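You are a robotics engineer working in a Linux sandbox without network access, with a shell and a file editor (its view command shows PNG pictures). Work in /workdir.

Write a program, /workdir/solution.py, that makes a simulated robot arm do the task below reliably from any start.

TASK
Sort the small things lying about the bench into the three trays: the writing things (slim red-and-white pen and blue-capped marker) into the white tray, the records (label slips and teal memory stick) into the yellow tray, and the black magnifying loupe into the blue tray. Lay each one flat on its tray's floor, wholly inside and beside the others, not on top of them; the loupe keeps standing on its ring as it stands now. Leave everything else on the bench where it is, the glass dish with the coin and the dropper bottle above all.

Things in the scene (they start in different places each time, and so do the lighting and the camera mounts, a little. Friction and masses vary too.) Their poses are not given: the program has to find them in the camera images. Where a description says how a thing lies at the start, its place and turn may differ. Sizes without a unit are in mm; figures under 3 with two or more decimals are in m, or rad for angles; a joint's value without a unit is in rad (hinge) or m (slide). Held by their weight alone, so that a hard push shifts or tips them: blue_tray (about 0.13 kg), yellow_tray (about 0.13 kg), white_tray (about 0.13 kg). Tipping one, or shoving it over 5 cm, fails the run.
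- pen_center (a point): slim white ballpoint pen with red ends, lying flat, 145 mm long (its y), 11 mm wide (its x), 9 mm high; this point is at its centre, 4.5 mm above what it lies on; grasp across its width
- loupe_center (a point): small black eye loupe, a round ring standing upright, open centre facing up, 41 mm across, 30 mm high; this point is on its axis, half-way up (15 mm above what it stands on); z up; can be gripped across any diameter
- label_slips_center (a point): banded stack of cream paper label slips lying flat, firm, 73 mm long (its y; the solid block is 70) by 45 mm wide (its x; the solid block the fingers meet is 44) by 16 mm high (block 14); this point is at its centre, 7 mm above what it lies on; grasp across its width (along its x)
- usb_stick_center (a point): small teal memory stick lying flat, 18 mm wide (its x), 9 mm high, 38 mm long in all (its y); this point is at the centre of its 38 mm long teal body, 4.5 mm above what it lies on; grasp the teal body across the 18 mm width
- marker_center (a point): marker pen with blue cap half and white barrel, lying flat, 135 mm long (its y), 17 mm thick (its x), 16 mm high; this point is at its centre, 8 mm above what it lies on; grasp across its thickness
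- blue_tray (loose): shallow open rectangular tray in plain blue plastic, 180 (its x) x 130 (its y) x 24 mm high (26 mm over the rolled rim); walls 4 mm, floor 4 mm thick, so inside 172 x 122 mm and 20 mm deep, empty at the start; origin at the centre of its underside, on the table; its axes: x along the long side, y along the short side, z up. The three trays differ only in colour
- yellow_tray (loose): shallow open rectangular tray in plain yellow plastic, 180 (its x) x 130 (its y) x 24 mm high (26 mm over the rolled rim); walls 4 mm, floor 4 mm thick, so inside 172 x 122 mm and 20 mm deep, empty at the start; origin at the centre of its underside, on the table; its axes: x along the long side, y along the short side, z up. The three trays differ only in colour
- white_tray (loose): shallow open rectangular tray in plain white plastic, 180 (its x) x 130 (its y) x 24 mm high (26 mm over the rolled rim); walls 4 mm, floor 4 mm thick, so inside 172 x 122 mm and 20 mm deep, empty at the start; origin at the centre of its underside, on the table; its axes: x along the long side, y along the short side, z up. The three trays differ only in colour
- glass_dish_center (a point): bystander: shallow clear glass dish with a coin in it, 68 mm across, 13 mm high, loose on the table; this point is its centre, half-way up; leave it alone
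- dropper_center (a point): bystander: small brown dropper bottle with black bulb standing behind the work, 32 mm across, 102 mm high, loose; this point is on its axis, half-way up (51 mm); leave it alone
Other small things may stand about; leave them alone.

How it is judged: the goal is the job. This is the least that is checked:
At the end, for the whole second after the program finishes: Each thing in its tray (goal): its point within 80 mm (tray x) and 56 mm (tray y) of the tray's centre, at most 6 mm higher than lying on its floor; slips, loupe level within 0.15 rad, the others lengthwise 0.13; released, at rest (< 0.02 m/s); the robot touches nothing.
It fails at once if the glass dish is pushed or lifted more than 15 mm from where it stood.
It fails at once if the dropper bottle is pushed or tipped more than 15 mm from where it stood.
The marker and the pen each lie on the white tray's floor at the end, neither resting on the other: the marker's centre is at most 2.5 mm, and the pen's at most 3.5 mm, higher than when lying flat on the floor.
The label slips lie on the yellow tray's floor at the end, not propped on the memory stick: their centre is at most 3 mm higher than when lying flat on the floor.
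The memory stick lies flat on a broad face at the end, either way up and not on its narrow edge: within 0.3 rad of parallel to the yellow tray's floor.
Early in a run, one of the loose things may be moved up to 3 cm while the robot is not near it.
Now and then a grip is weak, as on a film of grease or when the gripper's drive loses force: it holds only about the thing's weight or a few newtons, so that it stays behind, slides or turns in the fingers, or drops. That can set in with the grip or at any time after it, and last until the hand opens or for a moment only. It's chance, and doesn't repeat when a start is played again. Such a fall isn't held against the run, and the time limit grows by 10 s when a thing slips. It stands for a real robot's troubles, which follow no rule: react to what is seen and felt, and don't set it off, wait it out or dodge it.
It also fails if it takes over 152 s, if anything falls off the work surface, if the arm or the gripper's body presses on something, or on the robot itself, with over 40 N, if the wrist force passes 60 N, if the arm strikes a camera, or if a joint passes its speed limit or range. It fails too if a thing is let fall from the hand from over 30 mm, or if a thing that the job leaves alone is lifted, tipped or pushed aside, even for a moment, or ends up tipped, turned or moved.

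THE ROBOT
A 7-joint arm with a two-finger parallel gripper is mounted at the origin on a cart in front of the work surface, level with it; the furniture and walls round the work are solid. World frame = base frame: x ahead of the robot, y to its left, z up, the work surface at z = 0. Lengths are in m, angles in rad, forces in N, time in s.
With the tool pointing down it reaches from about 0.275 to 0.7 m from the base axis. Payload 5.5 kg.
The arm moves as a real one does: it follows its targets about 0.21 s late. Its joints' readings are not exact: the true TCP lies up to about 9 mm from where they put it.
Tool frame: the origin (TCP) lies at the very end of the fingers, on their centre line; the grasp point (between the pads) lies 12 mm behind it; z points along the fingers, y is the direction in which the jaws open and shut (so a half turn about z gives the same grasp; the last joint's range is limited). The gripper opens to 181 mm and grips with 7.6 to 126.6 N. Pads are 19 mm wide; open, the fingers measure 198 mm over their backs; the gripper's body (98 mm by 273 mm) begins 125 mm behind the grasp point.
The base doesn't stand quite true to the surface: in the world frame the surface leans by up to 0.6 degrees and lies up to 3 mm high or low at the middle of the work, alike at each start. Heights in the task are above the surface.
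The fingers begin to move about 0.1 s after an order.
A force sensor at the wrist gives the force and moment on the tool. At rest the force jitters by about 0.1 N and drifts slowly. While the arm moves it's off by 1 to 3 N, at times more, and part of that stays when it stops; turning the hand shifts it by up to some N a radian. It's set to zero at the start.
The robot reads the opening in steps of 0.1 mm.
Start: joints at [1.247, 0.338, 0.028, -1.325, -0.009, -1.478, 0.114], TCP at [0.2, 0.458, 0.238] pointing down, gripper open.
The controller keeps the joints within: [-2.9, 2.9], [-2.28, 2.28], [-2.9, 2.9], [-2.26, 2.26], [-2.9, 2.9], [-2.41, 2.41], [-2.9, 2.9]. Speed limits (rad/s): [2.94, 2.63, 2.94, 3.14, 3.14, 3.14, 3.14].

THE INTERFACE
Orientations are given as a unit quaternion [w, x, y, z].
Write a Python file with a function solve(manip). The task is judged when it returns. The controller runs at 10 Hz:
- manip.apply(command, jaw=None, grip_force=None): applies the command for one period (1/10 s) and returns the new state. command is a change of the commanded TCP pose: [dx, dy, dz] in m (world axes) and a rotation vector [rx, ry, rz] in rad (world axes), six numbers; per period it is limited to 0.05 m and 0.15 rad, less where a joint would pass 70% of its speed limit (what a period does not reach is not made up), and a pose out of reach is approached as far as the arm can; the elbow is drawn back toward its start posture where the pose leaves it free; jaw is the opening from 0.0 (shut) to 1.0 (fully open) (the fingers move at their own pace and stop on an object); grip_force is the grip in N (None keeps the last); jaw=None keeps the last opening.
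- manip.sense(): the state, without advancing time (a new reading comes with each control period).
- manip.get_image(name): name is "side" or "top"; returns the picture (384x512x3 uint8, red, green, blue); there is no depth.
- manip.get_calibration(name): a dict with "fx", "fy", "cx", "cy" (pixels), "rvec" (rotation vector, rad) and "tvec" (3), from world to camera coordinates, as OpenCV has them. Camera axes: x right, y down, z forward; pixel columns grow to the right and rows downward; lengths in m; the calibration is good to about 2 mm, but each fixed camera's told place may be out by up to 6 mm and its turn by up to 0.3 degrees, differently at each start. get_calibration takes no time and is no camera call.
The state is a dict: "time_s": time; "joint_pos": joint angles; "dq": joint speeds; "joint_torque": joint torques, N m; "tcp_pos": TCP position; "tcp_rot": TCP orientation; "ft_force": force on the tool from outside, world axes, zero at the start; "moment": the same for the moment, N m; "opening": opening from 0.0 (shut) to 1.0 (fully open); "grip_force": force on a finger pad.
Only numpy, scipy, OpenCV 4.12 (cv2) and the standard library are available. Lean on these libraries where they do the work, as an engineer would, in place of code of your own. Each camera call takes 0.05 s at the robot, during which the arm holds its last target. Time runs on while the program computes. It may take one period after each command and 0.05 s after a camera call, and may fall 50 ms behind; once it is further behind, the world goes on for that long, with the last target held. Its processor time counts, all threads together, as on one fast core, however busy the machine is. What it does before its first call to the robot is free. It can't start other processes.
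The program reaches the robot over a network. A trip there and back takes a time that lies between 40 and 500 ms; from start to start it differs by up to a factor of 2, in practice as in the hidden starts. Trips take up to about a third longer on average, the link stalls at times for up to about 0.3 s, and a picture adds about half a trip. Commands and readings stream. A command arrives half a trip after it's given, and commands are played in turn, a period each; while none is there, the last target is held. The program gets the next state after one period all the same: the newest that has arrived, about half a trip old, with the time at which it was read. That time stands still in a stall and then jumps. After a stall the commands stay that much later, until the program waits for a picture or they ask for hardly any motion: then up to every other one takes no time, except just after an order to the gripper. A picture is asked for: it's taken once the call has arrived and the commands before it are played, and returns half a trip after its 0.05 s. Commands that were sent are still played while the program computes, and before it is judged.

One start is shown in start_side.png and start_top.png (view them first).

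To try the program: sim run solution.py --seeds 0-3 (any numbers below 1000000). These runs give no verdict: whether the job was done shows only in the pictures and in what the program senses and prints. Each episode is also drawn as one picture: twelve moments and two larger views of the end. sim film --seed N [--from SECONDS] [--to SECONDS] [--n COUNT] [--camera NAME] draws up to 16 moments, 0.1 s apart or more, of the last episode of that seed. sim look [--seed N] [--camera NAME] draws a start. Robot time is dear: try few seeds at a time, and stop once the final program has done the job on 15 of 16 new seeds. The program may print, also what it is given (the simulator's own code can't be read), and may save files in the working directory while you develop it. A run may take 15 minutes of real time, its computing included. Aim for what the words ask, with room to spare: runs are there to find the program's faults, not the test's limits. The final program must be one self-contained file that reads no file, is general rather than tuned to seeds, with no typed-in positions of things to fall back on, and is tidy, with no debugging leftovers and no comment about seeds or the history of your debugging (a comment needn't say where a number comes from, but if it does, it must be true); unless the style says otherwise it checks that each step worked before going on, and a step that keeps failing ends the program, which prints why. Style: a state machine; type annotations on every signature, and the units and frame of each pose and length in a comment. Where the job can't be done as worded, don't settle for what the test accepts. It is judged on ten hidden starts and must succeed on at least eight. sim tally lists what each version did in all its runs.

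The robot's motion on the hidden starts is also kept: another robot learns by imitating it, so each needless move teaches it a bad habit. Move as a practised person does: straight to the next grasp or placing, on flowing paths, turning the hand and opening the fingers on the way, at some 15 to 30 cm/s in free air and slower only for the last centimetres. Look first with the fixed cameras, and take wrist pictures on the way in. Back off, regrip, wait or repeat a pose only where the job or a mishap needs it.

View /workdir/start_side.png

View /workdir/start_top.png

```bash
cd /workdir; ls -la; sim --help; sim run --help; sim look --help; sim film --help; nproc; python3 -V; python3 -c "import cv2,scipy,numpy;print(cv2.__version__,scipy.__version__,numpy.__version__)"; pip list 2>/dev/null
```

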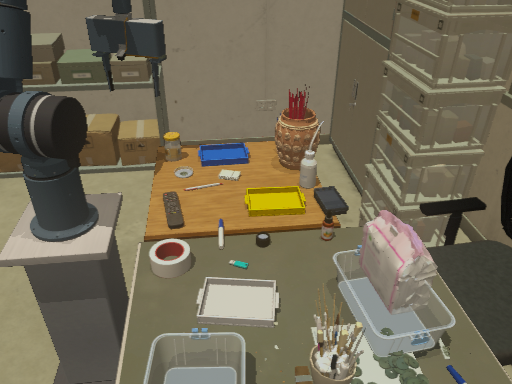

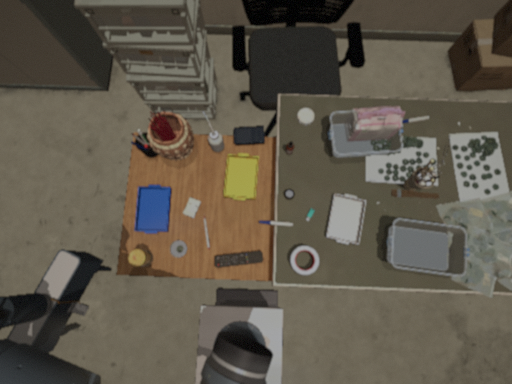

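```text
total 524
drwxr-xr-x  3 agent agent   4096 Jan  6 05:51 .
drwxr-xr-x 23 root  root    4096 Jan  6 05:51 ..
drwxr-xr-x  2 agent agent   4096 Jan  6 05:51 pics
-rw-r--r--  1 agent agent 247699 Jan  1  1970 start_side.png
-rw-r--r--  1 agent agent 270523 Jan  1  1970 start_top.png
usage: sim [-h] {run,look,film,tally} ...

positional arguments:
  {run,look,film,tally}

options:
  -h, --help            show this help message and exit
usage: sim run [-h] [--seeds SEEDS] [--film] program

positional arguments:
  program

options:
  -h, --help     show this help message and exit
  --seeds SEEDS
  --film
usage: sim look [-h] [--seed SEED] [--camera CAMERA]

options:
  -h, --help       show this help message and exit
  --seed SEED
  --camera CAMERA
usage: sim film [-h] [--seed SEED] [--from START] [--to STOP] [--n N]
                [--camera CAMERA]

options:
  -h, --help       show this help message and exit
  --seed SEED
  --from START
  --to STOP
  --n N
  --camera CAMERA
4
Python 3.13.15
4.12.0 1.16.1 2.3.5
```

```bash
cd /workdir; for s in 0 1 2 3 4 5; do sim look --seed $s; done; sim look --seed 1 --camera top; ls -la pics; sim tally
```

```text
picture: /workdir/pics/look_1.png
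picture: /workdir/pics/look_2.png
picture: /workdir/pics/look_3.png
picture: /workdir/pics/look_4.png
picture: /workdir/pics/look_5.png
picture: /workdir/pics/look_6.png
picture: /workdir/pics/look_7.png
total 1772
drwxr-xr-x 2 agent agent   4096 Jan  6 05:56 .
drwxr-xr-x 3 agent agent   4096 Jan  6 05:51 ..
-rw-r--r-- 1 agent agent 251477 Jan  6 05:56 look_1.png
-rw-r--r-- 1 agent agent 257232 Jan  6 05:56 look_2.png
-rw-r--r-- 1 agent agent 257232 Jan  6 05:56 look_3.png
-rw-r--r-- 1 agent agent 249623 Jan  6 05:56 look_4.png
-rw-r--r-- 1 agent agent 246948 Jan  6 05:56 look_5.png
-rw-r--r-- 1 agent agent 261131 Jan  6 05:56 look_6.png
-rw-r--r-- 1 agent agent 271677 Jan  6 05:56 look_7.png
no runs yet
```

```bash
cd /workdir; python3 -c "
import cv2,numpy as np
ims=[cv2.imread(f'pics/look_{i}.png') for i in range(1,7)]
print([i.shape for i in ims])
cv2.imwrite('m.png',np.vstack([np.hstack(ims[:3]),np.hstack(ims[3:])]))"
```

View /workdir/m.png

```text
[(384, 512, 3), (384, 512, 3), (384, 512, 3), (384, 512, 3), (384, 512, 3), (384, 512, 3)]
```

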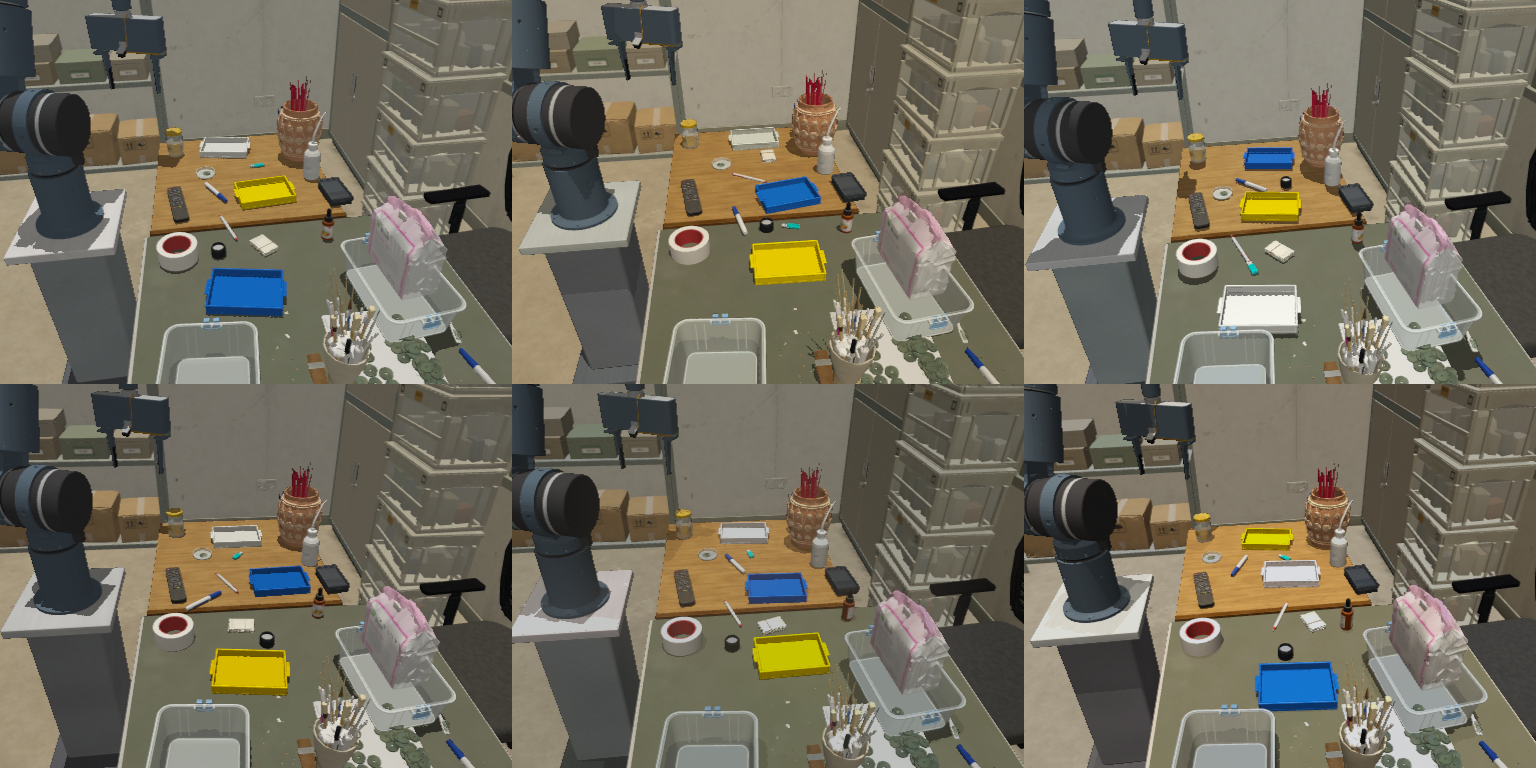

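```bash
cd /workdir; mkdir -p data; cat > cap.py <<'E'
import numpy as np, pickle, time, os
def solve(manip):
    d={'s':manip.sense()}
    for n in('top','side'):
        d[n+'_cal']=manip.get_calibration(n)
        d[n]=[]
        for k in range(2):
            d[n].append(manip.get_image(n)); print(n,manip.sense()['time_s'])
    print(d['s'],d['top_cal'],d['side_cal'])
    fn='data/c_%d.pkl'%(abs(d['top_cal']['tvec'][0])*1e6)
    pickle.dump(d,open(fn,'wb')); print('FILE',fn)
E
time sim run cap.py --seeds 0-1; ls data
```

```text
seed 0: ran (2.12 s)
  peaks (forces smoothed over 0.04 s; joint_speed as a share of its limit): {'wrist_N': 0.04, 'joint_speed': 0.0}
  printed:
    top 0.1417
    top 0.3667
    side 0.575
    side 0.775
    {'time_s': 0.0, 'joint_pos': array([ 1.24679394,  0.33867721,  0.02808459, -1.32553762, -0.00920656,
           -1.4785072 ,  0.1141059 ]), 'dq': array([-0.00089106, -0.00028876, -0.00090824,  0.00012722,  0.00028332,
            0.00076429, -0.00033943]), 'joint_torque': array([ 2.77590568e-01, -7.18473195e+01, -3.19257127e+00,  3.45562420e+01,
           -2.31653038e+00, -1.24859628e-02,  3.91358045e-03]), 'tcp_pos': array([0.19951153, 0.45815803, 0.23805066]), 'tcp_rot': array([ 2.57688383e-04,  8.36452733e-01,  5.48038838e-01, -4.37170019e-04]), 'ft_force': array([0., 0., 0.]), 'moment': array([-0.00434536, -0.00281074, -0.00653611]), 'grip_force': 0.0, 'opening': 1.0001935412519354} {'fx': 331.78746279538876, 'fy': 331.78746279538876, 'cx': 256.47464808777397, 'cy': 193.75709728609158, 'rvec': array([ 2.1029053 , -2.1115936 ,  0.23260883]), 'tvec': array([-0.02003818,  0.5924527 ,  1.24953356])} {'fx': 435.05035511844954, 'fy': 435.05035511844954, 'cx': 255.30198047326726, 'cy': 193.55965315660404, 'rvec': array([ 2.13951857, -0.1577473 ,  0.06515558]), 'tvec': array([-0.57306365,  0.08030684,  1.35234179])}
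    FILE data/c_20038.pkl
seed 1: ran (2.33 s)
  peaks (forces smoothed over 0.04 s; joint_speed as a share of its limit): {'wrist_N': 0.04, 'joint_speed': 0.0}
  printed:
    top 0.175
    top 0.475
    side 0.7167
    side 0.9583
    {'time_s': 0.0, 'joint_pos': array([ 1.24679775,  0.33868071,  0.02807927, -1.32554141, -0.00920548,
           -1.47849711,  0.11409836]), 'dq': array([-7.68904116e-04,  2.14657005e-05,  6.85511322e-04,  8.49886043e-04,
            3.88178967e-04,  1.30205342e-04, -1.00106839e-04]), 'joint_torque': array([ 2.78147776e-01, -7.18431734e+01, -3.19057806e+00,  3.45611775e+01,
           -2.31283704e+00, -1.08935483e-02,  3.84866279e-03]), 'tcp_pos': array([0.19951229, 0.45815976, 0.23804777]), 'tcp_rot': array([ 2.57035567e-04,  8.36451015e-01,  5.48041461e-01, -4.35924020e-04]), 'ft_force': array([0., 0., 0.]), 'moment': array([ 0.0064499 , -0.01475707,  0.00436603]), 'grip_force': 0.0, 'opening': 1.0001935412519354} {'fx': 331.78746279538876, 'fy': 331.78746279538876, 'cx': 256.47464808777397, 'cy': 193.75709728609158, 'rvec': array([ 2.10239172, -2.14196893,  0.21171133]), 'tvec': array([-0.0289392 ,  0.56117279,  1.25909844])} {'fx': 435.05035511844954, 'fy': 435.05035511844954, 'cx': 255.30198047326726, 'cy': 193.55965315660404, 'rvec': array([ 2.17328087, -0.13337984,  0.06370512]), 'tvec': array([-0.57743684,  0.04904379,  1.36709809])}
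    FILE data/c_28939.pkl
2 run
c_20038.pkl
c_28939.pkl

real	0m4.553s
user	0m0.021s
sys	0m0.012s
```

```bash
cd /workdir; mv data/c_20038.pkl data/s0.pkl; mv data/c_28939.pkl data/s1.pkl
sed -i '/print(d\[/d; s/; print(n,manip.*//' cap.py
sim run cap.py --seeds 2-15 > o.txt; python3 - <<'E'
import re,os
t=open('o.txt').read()
for s,f in zip(re.findall(r'seed (\d+)',t),re.findall(r'FILE (\S+)',t)): os.rename(f,f'data/s{s}.pkl')
E
grep ran o.txt
cat > u.py <<'E'
import numpy as np,cv2,pickle
def load(s): return pickle.load(open(f'data/s{s}.pkl','rb'))
def proj(c,P):
    R=cv2.Rodrigues(np.array(c['rvec']))[0]; q=P@R.T+c['tvec']
    return np.stack([c['fx']*q[...,0]/q[...,2]+c['cx'],c['fy']*q[...,1]/q[...,2]+c['cy']],-1)
def ortho(im,c,z=0,res=.001,x=(.2,.85),y=(-.45,.55)):
    X,Y=np.meshgrid(np.arange(x[1],x[0],-res),np.arange(y[1],y[0],-res),indexing='ij')
    uv=proj(c,np.stack([X,Y,X*0+z],-1)).astype('f4')
    return cv2.remap(im,uv[...,0],uv[...,1],cv2.INTER_CUBIC)
def save(n,im): cv2.imwrite(n,np.ascontiguousarray(im[...,::-1]))
E
python3 -c "
from u import *
d=load(0)
for n in('top','side'):
    c=d[n+'_cal'];print(-cv2.Rodrigues(c['rvec'])[0].T@c['tvec'], (d[n][0].astype(float)-d[n][1]).std()/1.414)
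save('m.png',np.vstack([ortho(d[n][0],d[n+'_cal'],res=.0008) for n in('top','side')]))"
```

View /workdir/m.png

```text
seed 2: ran (2.17 s)
seed 3: ran (2.04 s)
seed 4: ran (2.19 s)
seed 5: ran (2.26 s)
seed 6: ran (2.64 s)
seed 7: ran (2.11 s)
seed 8: ran (2.22 s)
seed 9: ran (2.1 s)
seed 10: ran (2.07 s)
seed 11: ran (2.15 s)
seed 12: ran (2.16 s)
seed 13: ran (2.27 s)
seed 14: ran (2.28 s)
seed 15: ran (2.42 s)
[ 0.30832202 -0.01920786  1.34807434] 1.3388232279148111
[ 0.42793073 -1.16263247  0.79299463] 0.4666549937559698
```

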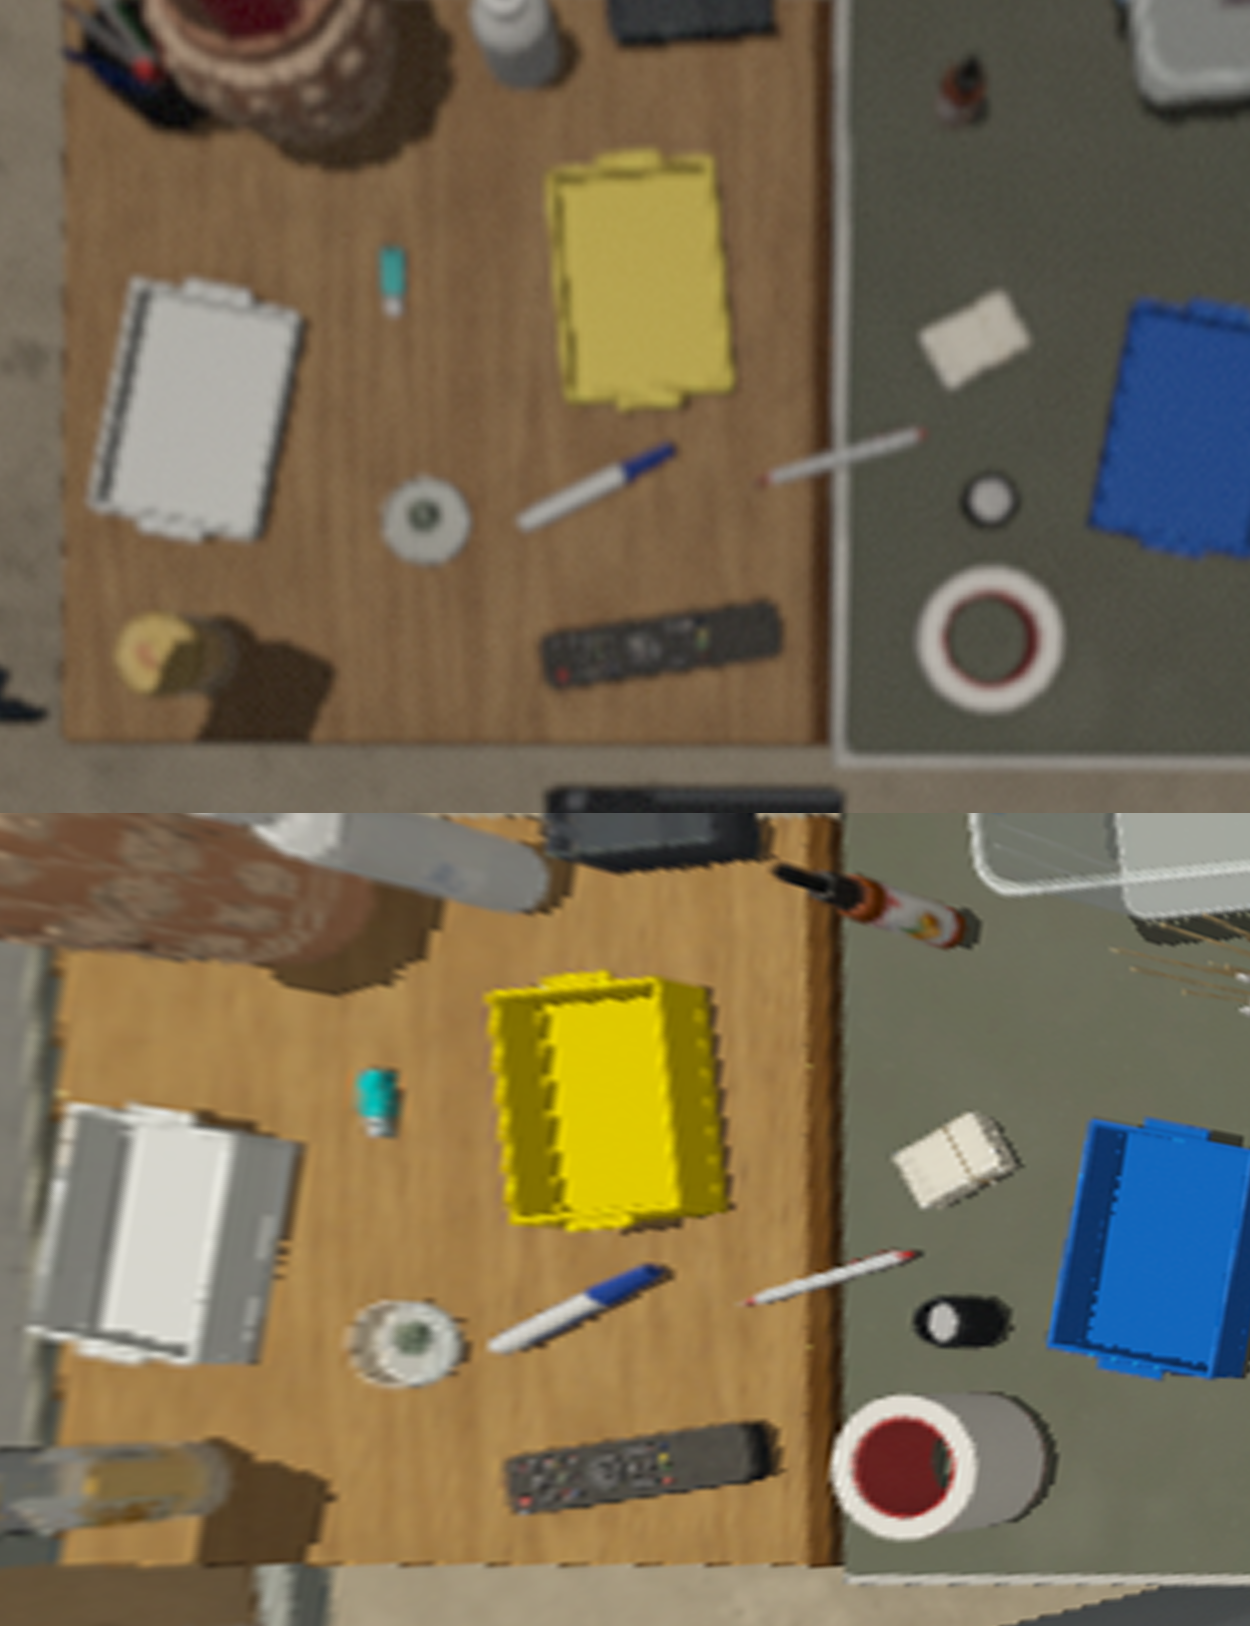

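```bash
cd /workdir; python3 -c "
from u import *
for n in('top','side'):
  o=[ortho(load(s)[n][0],load(s)[n+'_cal'],res=.002,y=(-.55,.55),x=(.22,.86)) for s in range(1,16)]
  save(n+'.png',np.vstack([np.hstack(o[i:i+3]) for i in range(0,15,3)]))"
```

View /workdir/top.png

View /workdir/side.png

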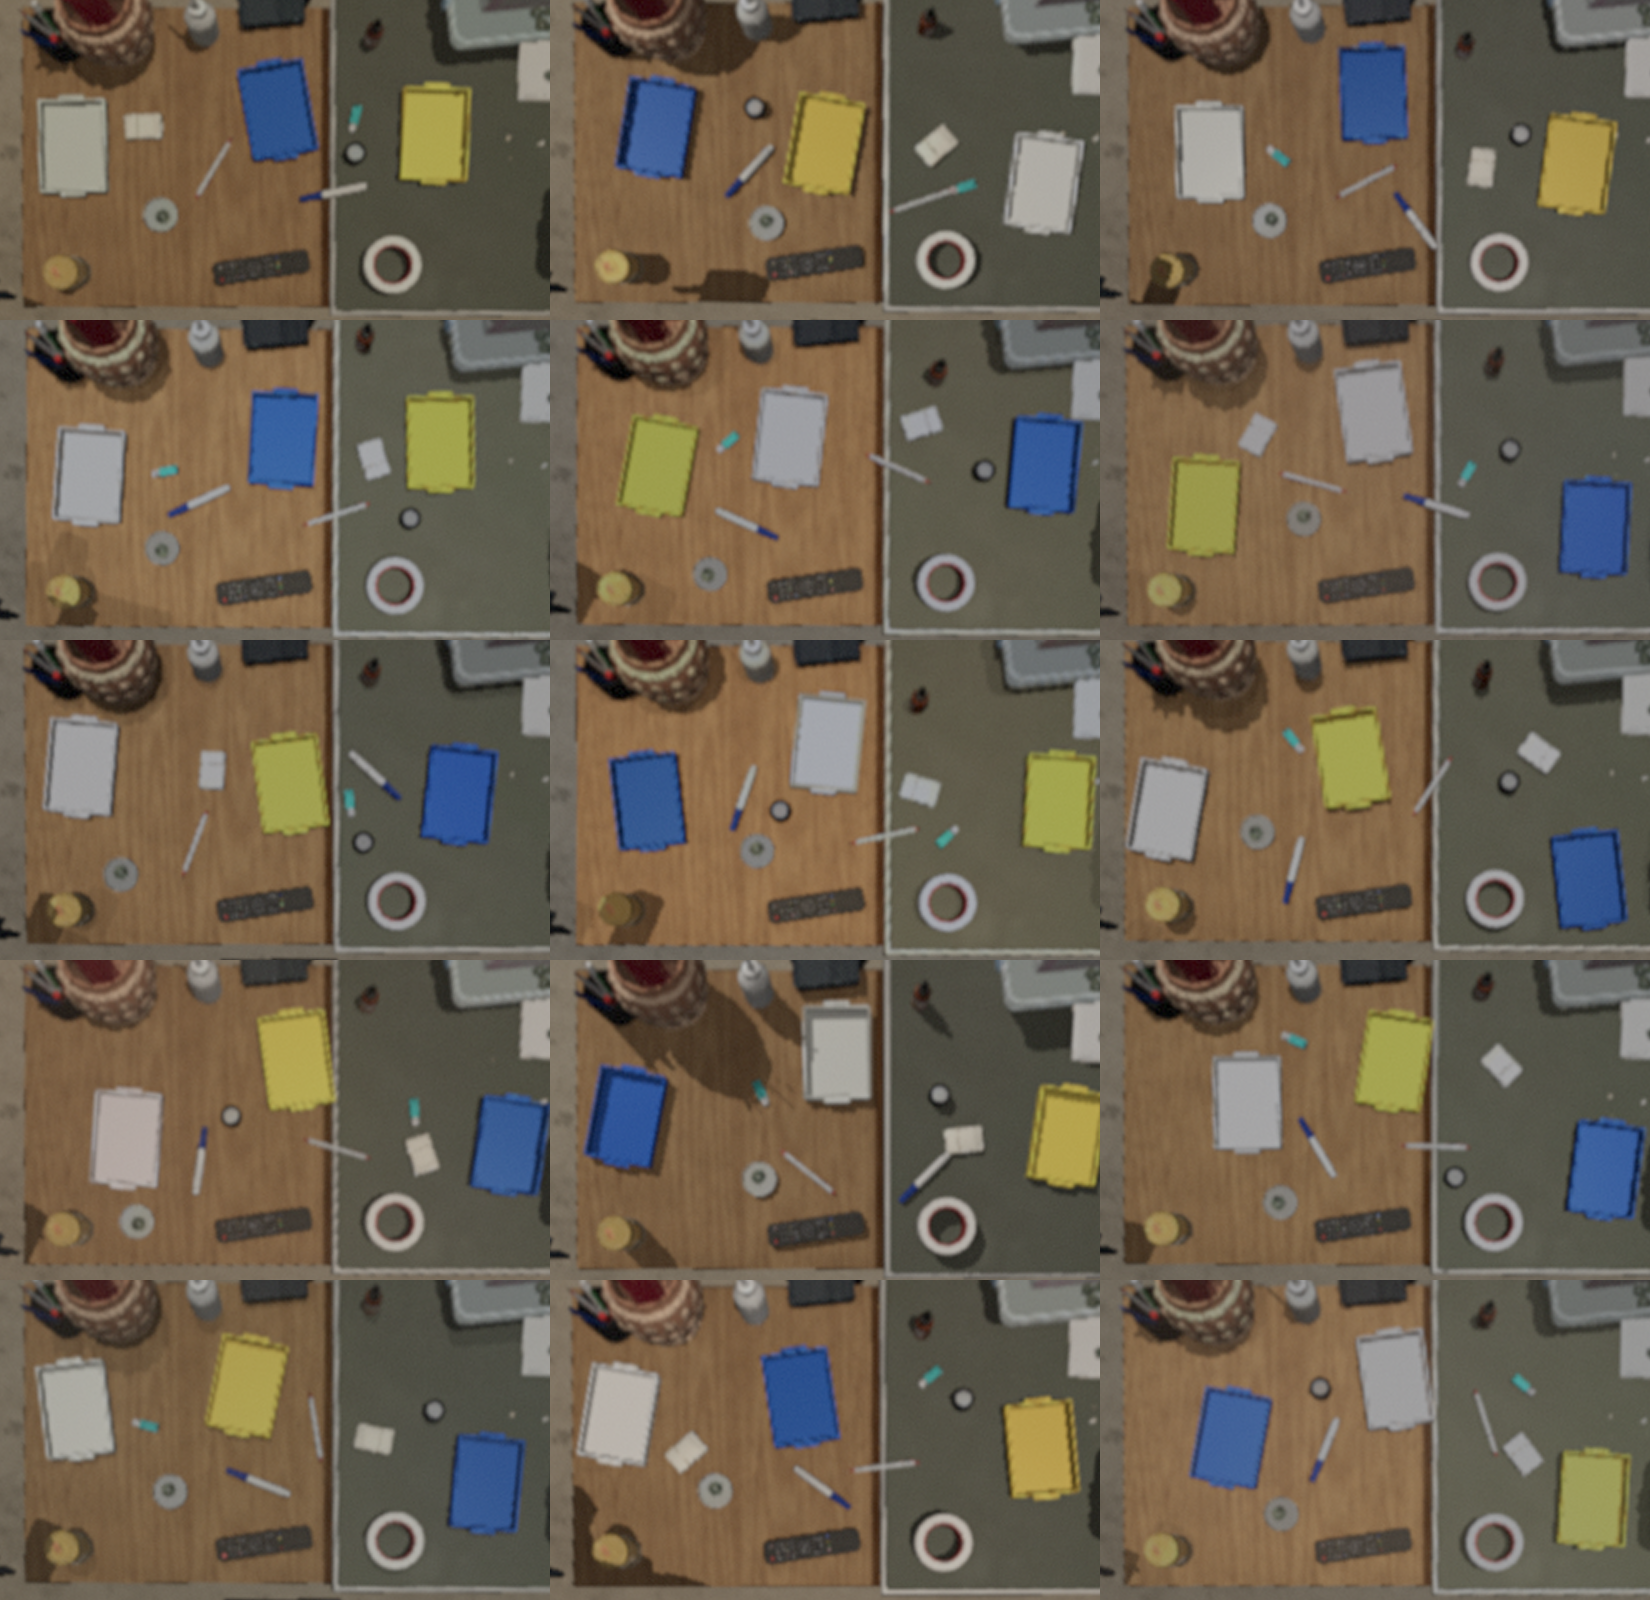

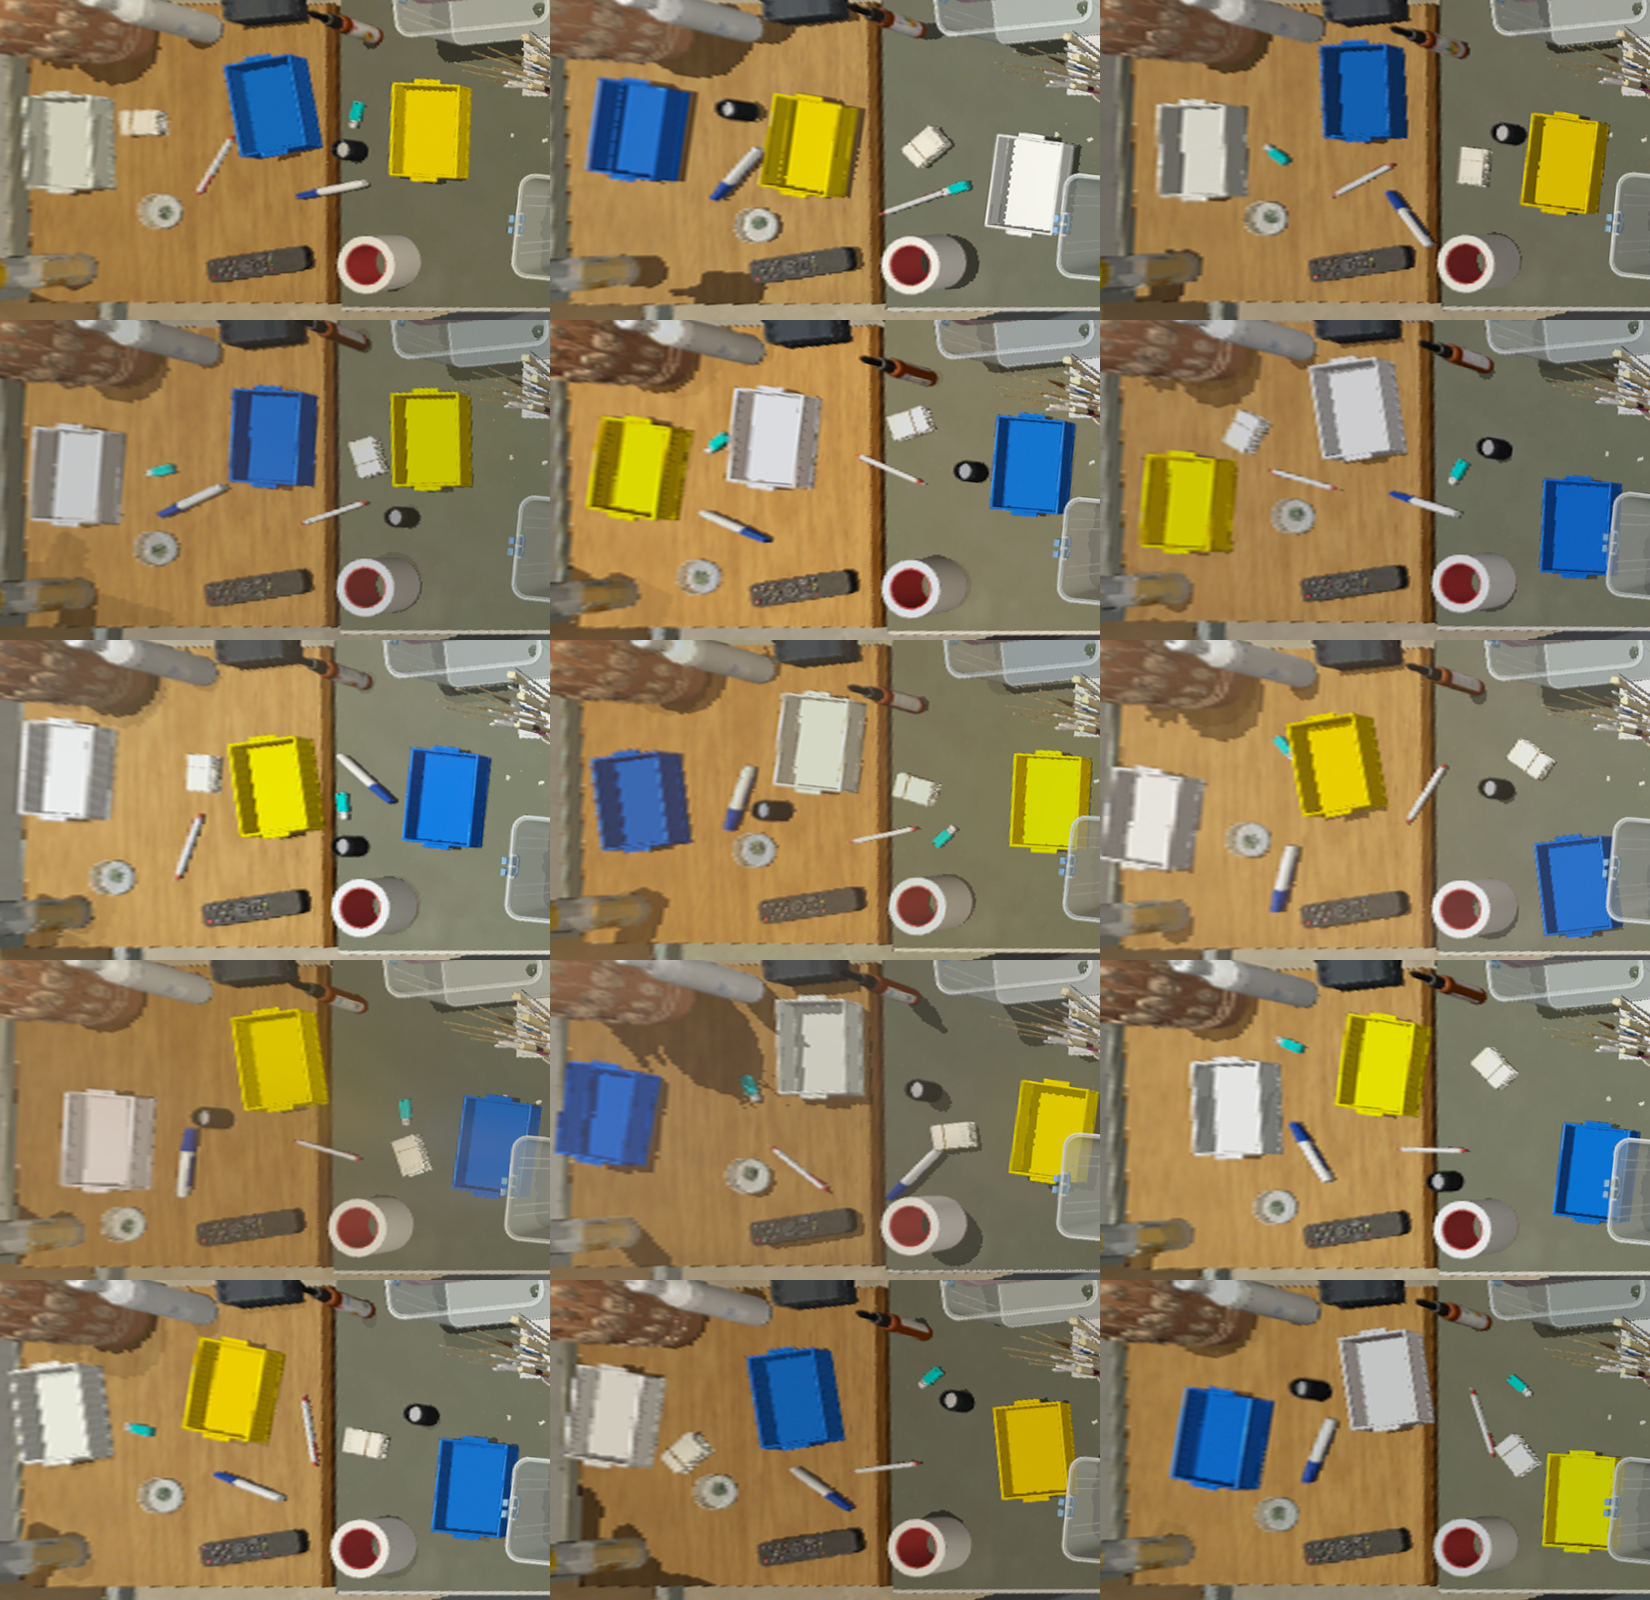

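```bash
cd /workdir; python3 -c "
from u import *
d=load(12)
a=cv2.resize(d['side'][0][60:260,230:430],None,fx=4,fy=4,interpolation=cv2.INTER_CUBIC)
b=cv2.resize(d['top'][0][70:270,110:310],None,fx=4,fy=4,interpolation=cv2.INTER_CUBIC)
c=cv2.resize(d['side'][0][0:100,70:170],None,fx=8,fy=8,interpolation=cv2.INTER_CUBIC)
e=cv2.resize(d['top'][0][224:384,0:160],None,fx=5,fy=5,interpolation=cv2.INTER_CUBIC)
save('m.png',np.vstack([np.hstack([a,b]),np.hstack([c,e])]))"
```

View /workdir/m.png

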